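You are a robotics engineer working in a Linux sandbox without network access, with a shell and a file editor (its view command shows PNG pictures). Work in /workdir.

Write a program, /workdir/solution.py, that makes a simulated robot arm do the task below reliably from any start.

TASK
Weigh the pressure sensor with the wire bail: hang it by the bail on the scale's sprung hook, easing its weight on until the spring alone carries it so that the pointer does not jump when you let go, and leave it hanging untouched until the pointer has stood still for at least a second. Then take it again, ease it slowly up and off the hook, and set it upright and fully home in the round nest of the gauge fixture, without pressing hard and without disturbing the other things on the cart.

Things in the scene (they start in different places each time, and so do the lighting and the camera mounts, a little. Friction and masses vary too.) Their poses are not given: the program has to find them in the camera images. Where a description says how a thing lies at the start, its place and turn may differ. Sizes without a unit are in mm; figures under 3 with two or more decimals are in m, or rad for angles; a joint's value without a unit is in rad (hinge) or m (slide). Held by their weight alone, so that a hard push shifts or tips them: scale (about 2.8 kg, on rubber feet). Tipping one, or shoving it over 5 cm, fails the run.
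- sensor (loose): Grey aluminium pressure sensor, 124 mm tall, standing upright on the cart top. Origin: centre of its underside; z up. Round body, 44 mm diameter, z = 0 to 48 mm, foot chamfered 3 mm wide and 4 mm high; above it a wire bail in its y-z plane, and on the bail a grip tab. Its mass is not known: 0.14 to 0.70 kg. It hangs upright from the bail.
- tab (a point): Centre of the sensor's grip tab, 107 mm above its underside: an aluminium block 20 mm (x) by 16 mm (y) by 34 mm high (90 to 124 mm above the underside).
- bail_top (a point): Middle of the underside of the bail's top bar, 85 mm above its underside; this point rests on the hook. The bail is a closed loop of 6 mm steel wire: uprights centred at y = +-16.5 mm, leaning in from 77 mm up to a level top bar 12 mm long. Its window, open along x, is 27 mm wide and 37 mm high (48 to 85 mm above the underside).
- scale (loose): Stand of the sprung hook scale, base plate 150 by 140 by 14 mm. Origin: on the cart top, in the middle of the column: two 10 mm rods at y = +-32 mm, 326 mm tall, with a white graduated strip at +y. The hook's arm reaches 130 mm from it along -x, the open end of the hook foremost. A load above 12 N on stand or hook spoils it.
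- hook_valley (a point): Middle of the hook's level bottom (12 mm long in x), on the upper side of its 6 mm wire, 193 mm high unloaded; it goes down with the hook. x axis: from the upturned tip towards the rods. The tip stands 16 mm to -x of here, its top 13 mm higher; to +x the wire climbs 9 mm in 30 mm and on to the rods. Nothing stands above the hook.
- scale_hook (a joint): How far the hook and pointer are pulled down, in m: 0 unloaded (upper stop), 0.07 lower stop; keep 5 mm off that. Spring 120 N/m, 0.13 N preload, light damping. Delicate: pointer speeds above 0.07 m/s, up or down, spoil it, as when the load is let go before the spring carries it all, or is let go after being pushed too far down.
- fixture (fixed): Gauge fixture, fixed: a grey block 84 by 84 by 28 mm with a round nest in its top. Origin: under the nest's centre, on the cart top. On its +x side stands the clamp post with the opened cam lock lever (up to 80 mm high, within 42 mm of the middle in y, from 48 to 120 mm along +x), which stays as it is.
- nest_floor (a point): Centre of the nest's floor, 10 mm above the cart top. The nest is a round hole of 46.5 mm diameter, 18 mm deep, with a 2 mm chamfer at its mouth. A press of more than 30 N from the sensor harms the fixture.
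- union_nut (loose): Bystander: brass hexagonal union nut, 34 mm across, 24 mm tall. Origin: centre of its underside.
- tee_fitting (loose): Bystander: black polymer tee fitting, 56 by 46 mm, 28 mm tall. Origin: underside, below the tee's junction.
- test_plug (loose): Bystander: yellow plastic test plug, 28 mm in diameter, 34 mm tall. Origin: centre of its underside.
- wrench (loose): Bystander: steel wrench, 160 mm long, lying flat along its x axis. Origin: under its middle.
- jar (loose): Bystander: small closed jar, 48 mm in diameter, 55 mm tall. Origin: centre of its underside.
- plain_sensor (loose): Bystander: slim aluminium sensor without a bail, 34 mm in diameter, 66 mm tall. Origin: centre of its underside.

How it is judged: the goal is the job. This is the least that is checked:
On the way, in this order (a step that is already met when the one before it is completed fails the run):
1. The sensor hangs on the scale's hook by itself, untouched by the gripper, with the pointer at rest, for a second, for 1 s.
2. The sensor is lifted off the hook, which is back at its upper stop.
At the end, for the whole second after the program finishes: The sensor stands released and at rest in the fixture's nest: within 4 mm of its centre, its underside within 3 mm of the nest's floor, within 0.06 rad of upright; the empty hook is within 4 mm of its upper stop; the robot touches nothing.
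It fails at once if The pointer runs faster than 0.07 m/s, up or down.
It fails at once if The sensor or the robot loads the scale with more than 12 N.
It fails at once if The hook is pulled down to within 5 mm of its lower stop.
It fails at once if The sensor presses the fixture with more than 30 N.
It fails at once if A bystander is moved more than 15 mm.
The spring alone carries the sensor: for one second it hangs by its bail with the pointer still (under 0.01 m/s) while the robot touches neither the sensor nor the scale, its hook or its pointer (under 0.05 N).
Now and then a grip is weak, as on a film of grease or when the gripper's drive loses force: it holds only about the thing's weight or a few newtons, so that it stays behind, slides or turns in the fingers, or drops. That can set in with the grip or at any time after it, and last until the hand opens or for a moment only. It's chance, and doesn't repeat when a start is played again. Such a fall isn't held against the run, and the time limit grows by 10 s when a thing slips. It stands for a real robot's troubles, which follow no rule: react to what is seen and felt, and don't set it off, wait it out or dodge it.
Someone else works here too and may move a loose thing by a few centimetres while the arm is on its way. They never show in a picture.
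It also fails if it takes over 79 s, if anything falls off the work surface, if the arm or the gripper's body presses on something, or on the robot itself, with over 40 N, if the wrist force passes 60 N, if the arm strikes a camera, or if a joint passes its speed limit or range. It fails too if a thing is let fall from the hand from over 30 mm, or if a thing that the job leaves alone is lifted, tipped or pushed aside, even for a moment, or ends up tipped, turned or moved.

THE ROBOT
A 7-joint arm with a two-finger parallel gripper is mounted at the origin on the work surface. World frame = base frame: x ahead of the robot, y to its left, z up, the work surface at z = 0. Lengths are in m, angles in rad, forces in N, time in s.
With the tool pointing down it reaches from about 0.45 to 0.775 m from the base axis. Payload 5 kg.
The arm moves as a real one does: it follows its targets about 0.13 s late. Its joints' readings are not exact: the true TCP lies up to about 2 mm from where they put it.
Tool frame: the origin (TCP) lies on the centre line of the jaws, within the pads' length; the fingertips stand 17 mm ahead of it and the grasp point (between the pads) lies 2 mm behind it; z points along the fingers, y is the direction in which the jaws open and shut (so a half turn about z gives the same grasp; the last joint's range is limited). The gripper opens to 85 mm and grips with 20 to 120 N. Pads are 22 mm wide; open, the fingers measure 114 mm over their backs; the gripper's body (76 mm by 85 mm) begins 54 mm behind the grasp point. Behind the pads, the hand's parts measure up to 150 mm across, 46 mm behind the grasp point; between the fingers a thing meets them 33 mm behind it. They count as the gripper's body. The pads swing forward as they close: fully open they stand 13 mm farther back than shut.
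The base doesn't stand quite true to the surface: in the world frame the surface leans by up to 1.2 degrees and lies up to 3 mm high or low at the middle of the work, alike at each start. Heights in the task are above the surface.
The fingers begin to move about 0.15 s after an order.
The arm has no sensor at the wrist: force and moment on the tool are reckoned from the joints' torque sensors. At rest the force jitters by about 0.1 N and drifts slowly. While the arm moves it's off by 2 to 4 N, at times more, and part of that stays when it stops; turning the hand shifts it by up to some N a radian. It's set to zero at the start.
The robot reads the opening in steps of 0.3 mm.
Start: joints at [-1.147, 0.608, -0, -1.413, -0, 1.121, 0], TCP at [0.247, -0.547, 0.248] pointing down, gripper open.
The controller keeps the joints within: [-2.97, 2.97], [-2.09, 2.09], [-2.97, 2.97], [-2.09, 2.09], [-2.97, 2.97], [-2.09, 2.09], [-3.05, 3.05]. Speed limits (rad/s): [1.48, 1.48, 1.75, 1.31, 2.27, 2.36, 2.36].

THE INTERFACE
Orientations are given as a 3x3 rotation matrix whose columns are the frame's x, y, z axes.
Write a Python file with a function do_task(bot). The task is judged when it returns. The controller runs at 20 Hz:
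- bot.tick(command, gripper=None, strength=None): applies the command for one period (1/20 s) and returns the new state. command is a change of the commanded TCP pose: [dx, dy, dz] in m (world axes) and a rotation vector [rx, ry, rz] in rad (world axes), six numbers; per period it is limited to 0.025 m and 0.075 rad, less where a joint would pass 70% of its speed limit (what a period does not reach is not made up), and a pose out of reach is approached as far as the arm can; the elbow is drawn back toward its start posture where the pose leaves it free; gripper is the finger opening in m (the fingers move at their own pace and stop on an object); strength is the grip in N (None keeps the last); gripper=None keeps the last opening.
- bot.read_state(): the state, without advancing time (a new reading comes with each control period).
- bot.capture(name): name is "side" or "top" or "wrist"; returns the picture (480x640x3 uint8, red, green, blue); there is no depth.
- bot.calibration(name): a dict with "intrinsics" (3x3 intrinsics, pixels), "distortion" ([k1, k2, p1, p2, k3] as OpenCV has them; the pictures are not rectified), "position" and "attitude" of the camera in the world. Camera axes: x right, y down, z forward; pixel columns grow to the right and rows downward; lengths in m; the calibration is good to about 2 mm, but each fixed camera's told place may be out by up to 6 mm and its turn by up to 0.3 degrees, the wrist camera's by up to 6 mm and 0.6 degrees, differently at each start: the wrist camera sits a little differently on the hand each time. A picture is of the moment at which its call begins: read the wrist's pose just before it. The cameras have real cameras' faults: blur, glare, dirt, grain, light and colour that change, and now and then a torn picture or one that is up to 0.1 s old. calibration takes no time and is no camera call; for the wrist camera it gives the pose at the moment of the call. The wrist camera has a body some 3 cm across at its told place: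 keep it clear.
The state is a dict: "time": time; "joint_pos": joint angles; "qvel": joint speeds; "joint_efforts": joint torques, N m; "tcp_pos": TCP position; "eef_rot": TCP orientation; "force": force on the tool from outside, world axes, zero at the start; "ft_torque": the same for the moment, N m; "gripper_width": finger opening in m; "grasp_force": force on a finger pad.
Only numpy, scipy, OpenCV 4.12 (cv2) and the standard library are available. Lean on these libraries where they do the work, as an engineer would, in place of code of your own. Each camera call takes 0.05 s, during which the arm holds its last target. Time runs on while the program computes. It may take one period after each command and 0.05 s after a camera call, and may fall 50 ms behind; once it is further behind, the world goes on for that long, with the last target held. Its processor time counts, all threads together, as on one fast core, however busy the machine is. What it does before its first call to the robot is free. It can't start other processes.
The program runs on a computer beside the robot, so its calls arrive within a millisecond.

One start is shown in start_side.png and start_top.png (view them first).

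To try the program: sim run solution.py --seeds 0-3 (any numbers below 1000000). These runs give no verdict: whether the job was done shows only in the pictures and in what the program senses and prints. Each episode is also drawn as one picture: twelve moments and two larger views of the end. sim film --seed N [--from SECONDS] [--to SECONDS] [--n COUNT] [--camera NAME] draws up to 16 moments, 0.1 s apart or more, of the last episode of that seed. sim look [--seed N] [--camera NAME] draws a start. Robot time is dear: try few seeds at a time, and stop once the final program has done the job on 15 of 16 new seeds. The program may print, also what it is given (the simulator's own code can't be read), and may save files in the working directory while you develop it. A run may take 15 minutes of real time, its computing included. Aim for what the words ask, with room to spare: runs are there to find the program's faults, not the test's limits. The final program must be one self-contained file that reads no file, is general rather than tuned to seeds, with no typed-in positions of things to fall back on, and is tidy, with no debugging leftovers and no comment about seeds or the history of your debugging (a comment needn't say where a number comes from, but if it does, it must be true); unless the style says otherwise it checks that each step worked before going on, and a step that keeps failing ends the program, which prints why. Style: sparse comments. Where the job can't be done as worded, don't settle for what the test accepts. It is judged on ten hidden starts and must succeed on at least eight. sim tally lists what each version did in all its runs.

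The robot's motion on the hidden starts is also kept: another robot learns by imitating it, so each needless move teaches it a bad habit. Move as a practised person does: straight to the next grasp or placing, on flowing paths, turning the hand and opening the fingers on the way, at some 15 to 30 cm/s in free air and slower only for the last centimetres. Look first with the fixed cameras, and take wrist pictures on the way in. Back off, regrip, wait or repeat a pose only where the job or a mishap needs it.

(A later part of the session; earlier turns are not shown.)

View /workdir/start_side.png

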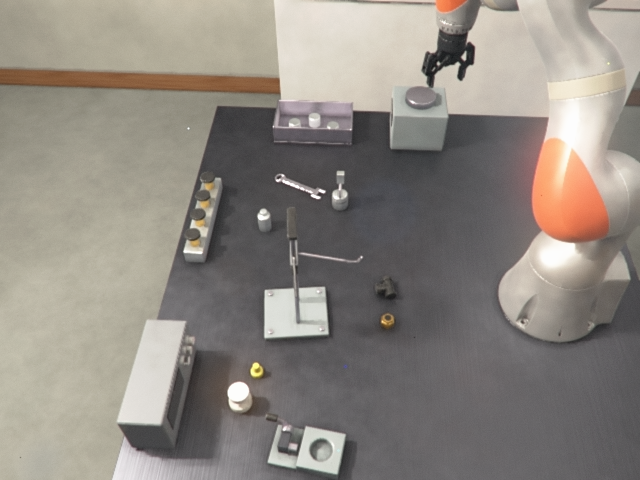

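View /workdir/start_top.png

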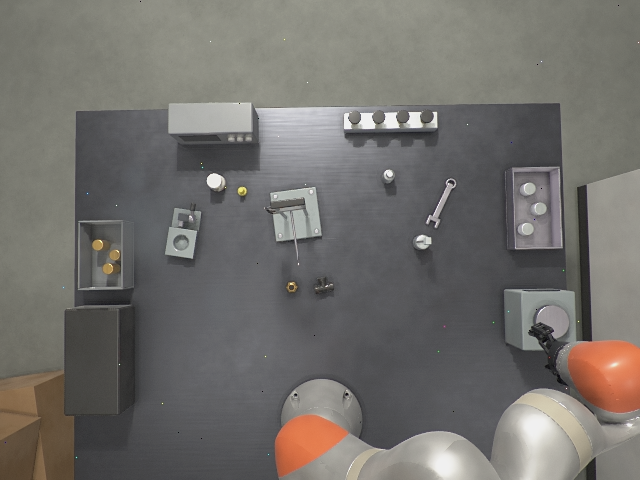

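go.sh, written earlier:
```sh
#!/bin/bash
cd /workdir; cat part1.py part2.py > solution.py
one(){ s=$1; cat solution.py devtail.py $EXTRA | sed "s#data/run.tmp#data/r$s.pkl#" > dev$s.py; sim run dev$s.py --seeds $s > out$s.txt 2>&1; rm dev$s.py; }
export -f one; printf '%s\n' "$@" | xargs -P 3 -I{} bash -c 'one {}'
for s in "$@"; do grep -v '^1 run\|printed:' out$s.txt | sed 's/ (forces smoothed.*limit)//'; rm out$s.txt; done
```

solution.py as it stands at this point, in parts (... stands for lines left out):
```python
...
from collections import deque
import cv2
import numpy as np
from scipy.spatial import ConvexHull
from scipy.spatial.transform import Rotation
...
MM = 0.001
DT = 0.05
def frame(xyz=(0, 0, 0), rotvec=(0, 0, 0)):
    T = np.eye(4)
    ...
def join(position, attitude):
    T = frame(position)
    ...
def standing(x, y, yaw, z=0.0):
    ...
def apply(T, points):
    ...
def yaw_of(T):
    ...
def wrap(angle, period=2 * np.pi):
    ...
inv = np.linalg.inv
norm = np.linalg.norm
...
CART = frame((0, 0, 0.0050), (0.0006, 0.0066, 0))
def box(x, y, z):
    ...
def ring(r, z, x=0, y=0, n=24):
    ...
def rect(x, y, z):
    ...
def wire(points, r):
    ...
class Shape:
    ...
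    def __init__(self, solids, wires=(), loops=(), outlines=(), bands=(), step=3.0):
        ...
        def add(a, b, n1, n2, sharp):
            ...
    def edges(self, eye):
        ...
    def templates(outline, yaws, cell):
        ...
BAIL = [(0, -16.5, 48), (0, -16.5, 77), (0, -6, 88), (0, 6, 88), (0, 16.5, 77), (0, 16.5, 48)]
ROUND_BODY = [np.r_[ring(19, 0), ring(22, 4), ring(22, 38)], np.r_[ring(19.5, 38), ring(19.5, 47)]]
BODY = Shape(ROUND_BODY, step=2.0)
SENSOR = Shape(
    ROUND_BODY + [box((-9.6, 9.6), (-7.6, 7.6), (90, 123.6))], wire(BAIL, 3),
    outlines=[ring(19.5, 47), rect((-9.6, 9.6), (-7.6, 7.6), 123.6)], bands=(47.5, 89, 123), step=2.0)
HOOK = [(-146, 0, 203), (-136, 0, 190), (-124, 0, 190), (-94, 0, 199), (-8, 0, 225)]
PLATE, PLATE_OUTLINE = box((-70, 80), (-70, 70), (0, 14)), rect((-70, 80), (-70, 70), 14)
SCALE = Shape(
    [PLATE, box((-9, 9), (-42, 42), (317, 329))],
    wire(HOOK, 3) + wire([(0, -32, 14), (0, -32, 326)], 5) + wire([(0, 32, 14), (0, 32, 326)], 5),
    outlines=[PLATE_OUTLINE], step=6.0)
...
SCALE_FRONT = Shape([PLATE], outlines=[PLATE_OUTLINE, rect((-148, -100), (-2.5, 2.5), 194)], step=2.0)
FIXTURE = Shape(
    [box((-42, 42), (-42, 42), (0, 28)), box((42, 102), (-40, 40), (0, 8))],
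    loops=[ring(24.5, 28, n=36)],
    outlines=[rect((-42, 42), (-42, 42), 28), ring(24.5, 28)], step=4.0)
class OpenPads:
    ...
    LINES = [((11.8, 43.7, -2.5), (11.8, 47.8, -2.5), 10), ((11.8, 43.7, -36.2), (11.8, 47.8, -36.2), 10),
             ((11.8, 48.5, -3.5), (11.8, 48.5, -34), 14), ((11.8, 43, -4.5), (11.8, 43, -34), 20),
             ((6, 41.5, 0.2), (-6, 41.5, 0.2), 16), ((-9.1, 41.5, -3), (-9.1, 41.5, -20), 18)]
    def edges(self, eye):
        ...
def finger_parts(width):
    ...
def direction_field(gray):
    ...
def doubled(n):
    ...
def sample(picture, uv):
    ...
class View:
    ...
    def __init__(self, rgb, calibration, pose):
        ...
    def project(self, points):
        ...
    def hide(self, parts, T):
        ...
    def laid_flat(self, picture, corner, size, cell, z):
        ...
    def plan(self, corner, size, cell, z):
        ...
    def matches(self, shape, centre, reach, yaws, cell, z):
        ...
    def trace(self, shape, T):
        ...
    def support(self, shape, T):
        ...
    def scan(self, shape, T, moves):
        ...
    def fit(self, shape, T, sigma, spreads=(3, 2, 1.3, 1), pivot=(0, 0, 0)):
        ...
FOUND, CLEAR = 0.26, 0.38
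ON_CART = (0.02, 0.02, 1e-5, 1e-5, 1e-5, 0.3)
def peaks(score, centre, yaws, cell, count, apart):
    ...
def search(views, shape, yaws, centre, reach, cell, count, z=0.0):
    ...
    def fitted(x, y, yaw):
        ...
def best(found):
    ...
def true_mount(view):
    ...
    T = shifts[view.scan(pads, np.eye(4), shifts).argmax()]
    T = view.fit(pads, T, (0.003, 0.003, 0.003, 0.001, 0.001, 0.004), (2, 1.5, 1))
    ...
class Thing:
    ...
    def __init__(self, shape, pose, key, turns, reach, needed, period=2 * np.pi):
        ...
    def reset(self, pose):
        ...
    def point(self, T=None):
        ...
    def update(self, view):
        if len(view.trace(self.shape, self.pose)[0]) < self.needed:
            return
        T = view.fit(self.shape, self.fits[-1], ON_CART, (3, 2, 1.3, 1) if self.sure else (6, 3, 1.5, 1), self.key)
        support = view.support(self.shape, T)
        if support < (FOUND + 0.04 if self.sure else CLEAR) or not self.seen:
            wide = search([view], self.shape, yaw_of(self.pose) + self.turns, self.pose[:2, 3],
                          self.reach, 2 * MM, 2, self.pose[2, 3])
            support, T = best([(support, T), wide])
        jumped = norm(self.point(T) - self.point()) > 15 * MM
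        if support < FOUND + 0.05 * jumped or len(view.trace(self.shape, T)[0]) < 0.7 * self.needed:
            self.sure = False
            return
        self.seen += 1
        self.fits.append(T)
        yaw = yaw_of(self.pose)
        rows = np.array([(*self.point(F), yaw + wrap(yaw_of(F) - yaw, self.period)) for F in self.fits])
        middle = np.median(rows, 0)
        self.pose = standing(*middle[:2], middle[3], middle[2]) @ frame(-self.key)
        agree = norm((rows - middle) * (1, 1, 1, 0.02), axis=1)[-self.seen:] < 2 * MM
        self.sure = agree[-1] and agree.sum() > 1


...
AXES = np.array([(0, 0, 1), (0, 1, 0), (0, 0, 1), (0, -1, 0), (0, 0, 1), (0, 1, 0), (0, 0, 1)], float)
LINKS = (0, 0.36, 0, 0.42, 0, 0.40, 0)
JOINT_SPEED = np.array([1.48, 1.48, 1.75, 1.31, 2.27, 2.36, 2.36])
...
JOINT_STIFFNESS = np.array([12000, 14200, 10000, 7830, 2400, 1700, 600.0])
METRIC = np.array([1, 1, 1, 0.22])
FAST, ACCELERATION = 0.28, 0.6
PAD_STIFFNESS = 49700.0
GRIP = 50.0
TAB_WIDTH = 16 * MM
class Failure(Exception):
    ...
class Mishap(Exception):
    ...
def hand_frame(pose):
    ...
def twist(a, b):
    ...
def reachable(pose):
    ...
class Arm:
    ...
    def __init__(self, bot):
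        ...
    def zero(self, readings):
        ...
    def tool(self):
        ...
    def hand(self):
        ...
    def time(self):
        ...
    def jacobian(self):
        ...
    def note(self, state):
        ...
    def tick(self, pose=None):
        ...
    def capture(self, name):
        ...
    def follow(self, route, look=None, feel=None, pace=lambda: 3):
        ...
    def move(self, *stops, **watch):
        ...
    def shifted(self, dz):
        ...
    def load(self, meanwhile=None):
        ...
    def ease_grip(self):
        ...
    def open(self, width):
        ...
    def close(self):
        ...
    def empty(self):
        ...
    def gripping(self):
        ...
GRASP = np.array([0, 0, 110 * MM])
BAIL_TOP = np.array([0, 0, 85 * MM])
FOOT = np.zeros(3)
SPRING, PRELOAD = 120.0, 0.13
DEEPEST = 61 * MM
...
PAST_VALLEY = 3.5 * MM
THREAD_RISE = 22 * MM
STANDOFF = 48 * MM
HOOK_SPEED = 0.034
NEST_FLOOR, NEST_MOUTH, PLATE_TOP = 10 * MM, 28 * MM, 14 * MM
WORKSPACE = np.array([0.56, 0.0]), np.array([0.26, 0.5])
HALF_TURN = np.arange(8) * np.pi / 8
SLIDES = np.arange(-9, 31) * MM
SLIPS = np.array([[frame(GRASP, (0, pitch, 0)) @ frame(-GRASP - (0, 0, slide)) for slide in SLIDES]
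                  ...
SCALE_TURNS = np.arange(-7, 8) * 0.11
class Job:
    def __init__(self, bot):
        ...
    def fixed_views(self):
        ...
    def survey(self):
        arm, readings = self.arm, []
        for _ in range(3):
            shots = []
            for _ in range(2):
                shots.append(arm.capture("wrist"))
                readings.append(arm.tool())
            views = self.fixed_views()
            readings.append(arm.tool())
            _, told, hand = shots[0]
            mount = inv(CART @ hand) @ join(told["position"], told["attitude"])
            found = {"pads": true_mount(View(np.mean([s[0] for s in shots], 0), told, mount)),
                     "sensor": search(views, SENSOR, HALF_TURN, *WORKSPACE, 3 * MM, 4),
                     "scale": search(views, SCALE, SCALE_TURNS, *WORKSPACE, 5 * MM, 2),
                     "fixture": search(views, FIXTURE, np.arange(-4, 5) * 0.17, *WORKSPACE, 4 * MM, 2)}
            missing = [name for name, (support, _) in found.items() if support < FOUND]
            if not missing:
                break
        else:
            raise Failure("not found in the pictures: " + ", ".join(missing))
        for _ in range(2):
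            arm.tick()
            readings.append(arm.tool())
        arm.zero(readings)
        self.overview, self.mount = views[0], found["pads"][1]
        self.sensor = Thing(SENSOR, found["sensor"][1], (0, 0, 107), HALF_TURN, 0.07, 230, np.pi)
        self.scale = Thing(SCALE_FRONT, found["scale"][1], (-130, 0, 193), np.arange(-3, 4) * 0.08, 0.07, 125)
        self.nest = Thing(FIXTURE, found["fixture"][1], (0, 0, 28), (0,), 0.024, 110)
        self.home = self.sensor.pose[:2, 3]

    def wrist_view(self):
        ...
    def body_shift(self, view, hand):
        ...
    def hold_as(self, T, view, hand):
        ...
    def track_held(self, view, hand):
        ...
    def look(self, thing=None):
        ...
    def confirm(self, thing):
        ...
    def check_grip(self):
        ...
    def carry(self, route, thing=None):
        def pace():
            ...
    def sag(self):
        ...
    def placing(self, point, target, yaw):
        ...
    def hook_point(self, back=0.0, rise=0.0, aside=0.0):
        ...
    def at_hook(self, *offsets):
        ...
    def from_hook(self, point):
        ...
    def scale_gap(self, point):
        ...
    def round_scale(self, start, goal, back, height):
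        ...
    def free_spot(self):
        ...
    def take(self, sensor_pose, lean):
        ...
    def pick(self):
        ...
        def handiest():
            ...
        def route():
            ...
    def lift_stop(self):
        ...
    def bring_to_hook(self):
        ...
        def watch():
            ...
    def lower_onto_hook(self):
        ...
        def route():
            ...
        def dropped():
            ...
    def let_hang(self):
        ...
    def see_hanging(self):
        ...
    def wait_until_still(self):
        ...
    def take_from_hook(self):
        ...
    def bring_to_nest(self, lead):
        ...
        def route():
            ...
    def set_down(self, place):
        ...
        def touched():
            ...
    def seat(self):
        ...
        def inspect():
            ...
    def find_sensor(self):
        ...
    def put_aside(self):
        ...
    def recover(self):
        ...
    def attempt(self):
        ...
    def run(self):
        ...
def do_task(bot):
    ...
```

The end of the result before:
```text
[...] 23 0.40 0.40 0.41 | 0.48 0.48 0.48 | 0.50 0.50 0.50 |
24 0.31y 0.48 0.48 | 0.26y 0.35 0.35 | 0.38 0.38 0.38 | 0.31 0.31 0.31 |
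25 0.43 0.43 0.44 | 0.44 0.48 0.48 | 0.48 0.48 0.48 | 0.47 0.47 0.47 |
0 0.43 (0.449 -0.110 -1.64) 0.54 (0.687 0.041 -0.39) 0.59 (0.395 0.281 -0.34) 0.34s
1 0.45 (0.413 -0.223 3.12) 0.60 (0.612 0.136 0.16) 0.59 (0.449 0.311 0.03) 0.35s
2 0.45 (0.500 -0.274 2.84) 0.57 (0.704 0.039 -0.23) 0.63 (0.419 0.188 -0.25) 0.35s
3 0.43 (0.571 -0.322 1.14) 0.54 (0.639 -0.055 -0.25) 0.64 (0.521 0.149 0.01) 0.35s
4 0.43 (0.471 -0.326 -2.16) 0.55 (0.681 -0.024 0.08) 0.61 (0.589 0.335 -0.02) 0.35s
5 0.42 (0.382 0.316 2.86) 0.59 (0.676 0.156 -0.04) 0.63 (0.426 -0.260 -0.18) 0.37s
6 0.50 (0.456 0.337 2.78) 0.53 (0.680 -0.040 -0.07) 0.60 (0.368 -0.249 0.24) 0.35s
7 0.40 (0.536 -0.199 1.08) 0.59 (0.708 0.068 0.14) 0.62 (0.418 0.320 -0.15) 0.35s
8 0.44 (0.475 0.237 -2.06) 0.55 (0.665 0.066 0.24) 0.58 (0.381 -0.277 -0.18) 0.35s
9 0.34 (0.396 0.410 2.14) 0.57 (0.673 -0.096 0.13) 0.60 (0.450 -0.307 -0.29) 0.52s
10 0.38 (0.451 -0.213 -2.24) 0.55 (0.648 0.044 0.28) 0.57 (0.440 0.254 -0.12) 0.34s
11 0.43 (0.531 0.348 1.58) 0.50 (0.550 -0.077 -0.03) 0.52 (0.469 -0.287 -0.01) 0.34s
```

```bash
cd /workdir; sed -i 's/else CLEAR) or not self.seen:/else CLEAR) or self.seen < 2:/; s/in found.items() if support < FOUND\]/in found.items() if support < FOUND - 0.04]/' part2.py; EXTRA=fault.py ./go.sh 20 22 24 25 26 27
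```

```text
seed 20: ran (33.19 s, 1.84 s of it while the program computed)
  peaks: {'wrist_N': 17.1, 'joint_speed': 0.45}; upsets: ['sensor was moved 26 mm at 3.6 s']
    6.3 s: the sensor slipped
    10.3 s: the sensor slipped
    weighed: the spring carries 2.26 N
    set down 2.0 mm from the expected floor; seen seated in 4 of 4 pictures
    done: the sensor is weighed and stands in the nest
    0.89 pick | 4.97 take | held [ 0.06 -0.07  0.11  0.08 -0.01  0.03] | 5.78 bring_to_hook | 6.28 recover | 6.53 find_sensor | 6.58 pick | 7.47 take | held [ 0.17 -0.09  0.1   0.09  0.01  0.04] | 8.28 bring_to_hook | 10.30 recover | 12.00 set_down | 14.90 find_sensor | 14.95 pick | 15.25 take | held [0.07 0.04 0.11 0.   0.04 0.09] | 16.05 bring_to_hook | load [-0.53  0.01 -2.26] | 18.66 lower_onto_hook | 20.31 let_hang | load [-0.3  -0.51  0.15] | load [-0.44 -0.49 -0.1 ] | 21.66 ease_grip | 22.81 wait_until_still | 24.91 take_from_hook | 24.91 take | held [ 0.99 -0.32  0.13  0.15  0.26 -0.07] | 25.61 bring_to_nest | 28.61 seat | 28.61 set_down
seed 20 drawn, picture: /workdir/pics/film_45_20.png
seed 22: ran (26.51 s, 1.36 s of it while the program computed)
  peaks: {'wrist_N': 7.34, 'joint_speed': 0.51}
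    weighed: the spring carries 1.88 N
    17.3 s: the sensor slipped
    17.5 s: the sensor slipped out at the hook
    set down 0.1 mm from the expected floor; seen seated in 4 of 4 pictures
    done: the sensor is weighed and stands in the nest
    0.87 pick | 5.82 take | held [-0.1   0.31  0.1   0.03  0.02 -0.09] | 6.62 bring_to_hook | load [-0.24 -0.04 -1.88] | 10.23 lower_onto_hook | 11.78 let_hang | load [-0.21  0.01  0.04] | 12.43 ease_grip | 13.58 wait_until_still | 15.68 take_from_hook | 15.68 take | held [ 0.53 -0.04  0.1   0.08  0.31 -0.1 ] | 16.38 bring_to_nest | 17.29 recover | 17.34 lower_onto_hook | 17.54 recover | 17.84 take_from_hook | 18.39 take | held [ 0.59 -0.05  0.    0.13  0.26 -0.13] | 19.19 bring_to_nest | 21.84 seat | 21.84 set_down
seed 22 drawn, picture: /workdir/pics/film_43_22.png
seed 24: ran (40.43 s, 2.08 s of it while the program computed)
  peaks: {'wrist_N': 16.32, 'joint_speed': 0.53}; upsets: ['sensor was moved 35 mm at 2.6 s']
    8.1 s: the sensor slipped
    16.9 s: the sensor slipped
    weighed: the spring carries 2.70 N
    set down -0.5 mm from the expected floor; seen seated in 4 of 4 pictures
    done: the sensor is weighed and stands in the nest
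    0.88 pick | 4.49 take | held [ 0.2  -0.28  0.1   0.2   0.09 -0.04] | 5.29 bring_to_hook | 8.05 recover | 9.60 set_down | 11.35 find_sensor | load [-0.2  -0.02 -0.12] | 13.58 pick | 15.88 take | held [-0.6   0.13  0.1   0.32  0.01 -0.13] | 16.68 bring_to_hook | 16.93 recover | 17.03 set_down | 17.93 find_sensor | load [-0.21 -0.09 -0.16] | 20.11 pick | 22.41 take | held [-0.22 -0.01  0.1   0.29  0.03 -0.19] | 23.21 bring_to_hook | load [-0.24  0.08 -2.7 ] | 25.46 lower_onto_hook | 27.26 let_hang | load [ 0.12 -0.4   0.06] | 27.91 ease_grip | 29.06 wait_until_still | 31.16 take_from_hook | 31.16 take | held [-0.4   0.1   0.05  0.34  0.27 -0.18] | 31.86 bring_to_nest | 35.41 seat | 35.41 set_down
seed 24 drawn, picture: /workdir/pics/film_44_24.png
seed 25: ran (10.07 s, 1.22 s of it while the program computed)
  peaks: {'wrist_N': 6.49, 'joint_speed': 0.41}
    5.1 s: the sensor slipped
    stopped: the sensor is not seen standing anywhere; it may have toppled
    0.86 pick | 3.51 take | held [ 0.24  0.02  0.1   0.14  0.07 -0.09] | 4.31 bring_to_hook | 5.06 recover | 5.31 find_sensor | load [ 0.14  0.01 -0.1 ]
seed 25 drawn, picture: /workdir/pics/film_46_25.png
seed 26: ran (12.94 s, 1.19 s of it while the program computed)
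  peaks: {'wrist_N': 4.91, 'joint_speed': 0.55}
    8.2 s: the sensor slipped
    stopped: the sensor is not seen standing anywhere; it may have toppled
    0.89 pick | 5.34 take | held [-0.09  0.11  0.11 -0.1  -0.04  0.04] | 6.14 bring_to_hook | 8.24 recover | 8.44 find_sensor | load [ 0.31  0.16 -0.26]
seed 26 drawn, picture: /workdir/pics/film_47_26.png
seed 27: ran (28.35 s, 1.8 s of it while the program computed)
  peaks: {'wrist_N': 15.81, 'joint_speed': 0.4}; upsets: ['sensor was moved 32 mm at 2.6 s']
    weighed: the spring carries 4.04 N
    17.7 s: the sensor slipped
    20.4 s: the fingers did not get a firm hold of the tab
    set down -0.1 mm from the expected floor; seen seated in 4 of 4 pictures
    done: the sensor is weighed and stands in the nest
    0.85 pick | 4.45 take | held [ 0.    0.68  0.1  -0.07  0.02 -0.11] | 5.25 bring_to_hook | load [ 0.07 -0.01 -4.04] | 7.65 lower_onto_hook | 9.75 let_hang | load [0.32 0.42 0.09] | 10.40 ease_grip | 11.55 wait_until_still | 13.65 take_from_hook | 13.65 take | held [ 0.59  0.35  0.06  0.    0.01 -0.18] | 14.35 bring_to_nest | 17.70 recover | 17.90 find_sensor | 17.95 pick | 18.95 take | 20.45 recover | 20.65 find_sensor | 20.70 pick | 21.48 take | held [-0.65  0.49  0.12 -0.06 -0.03 -0.05] | 22.28 bring_to_nest | 23.53 seat | 23.53 set_down
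seed 27 drawn, picture: /workdir/pics/film_48_27.png
```

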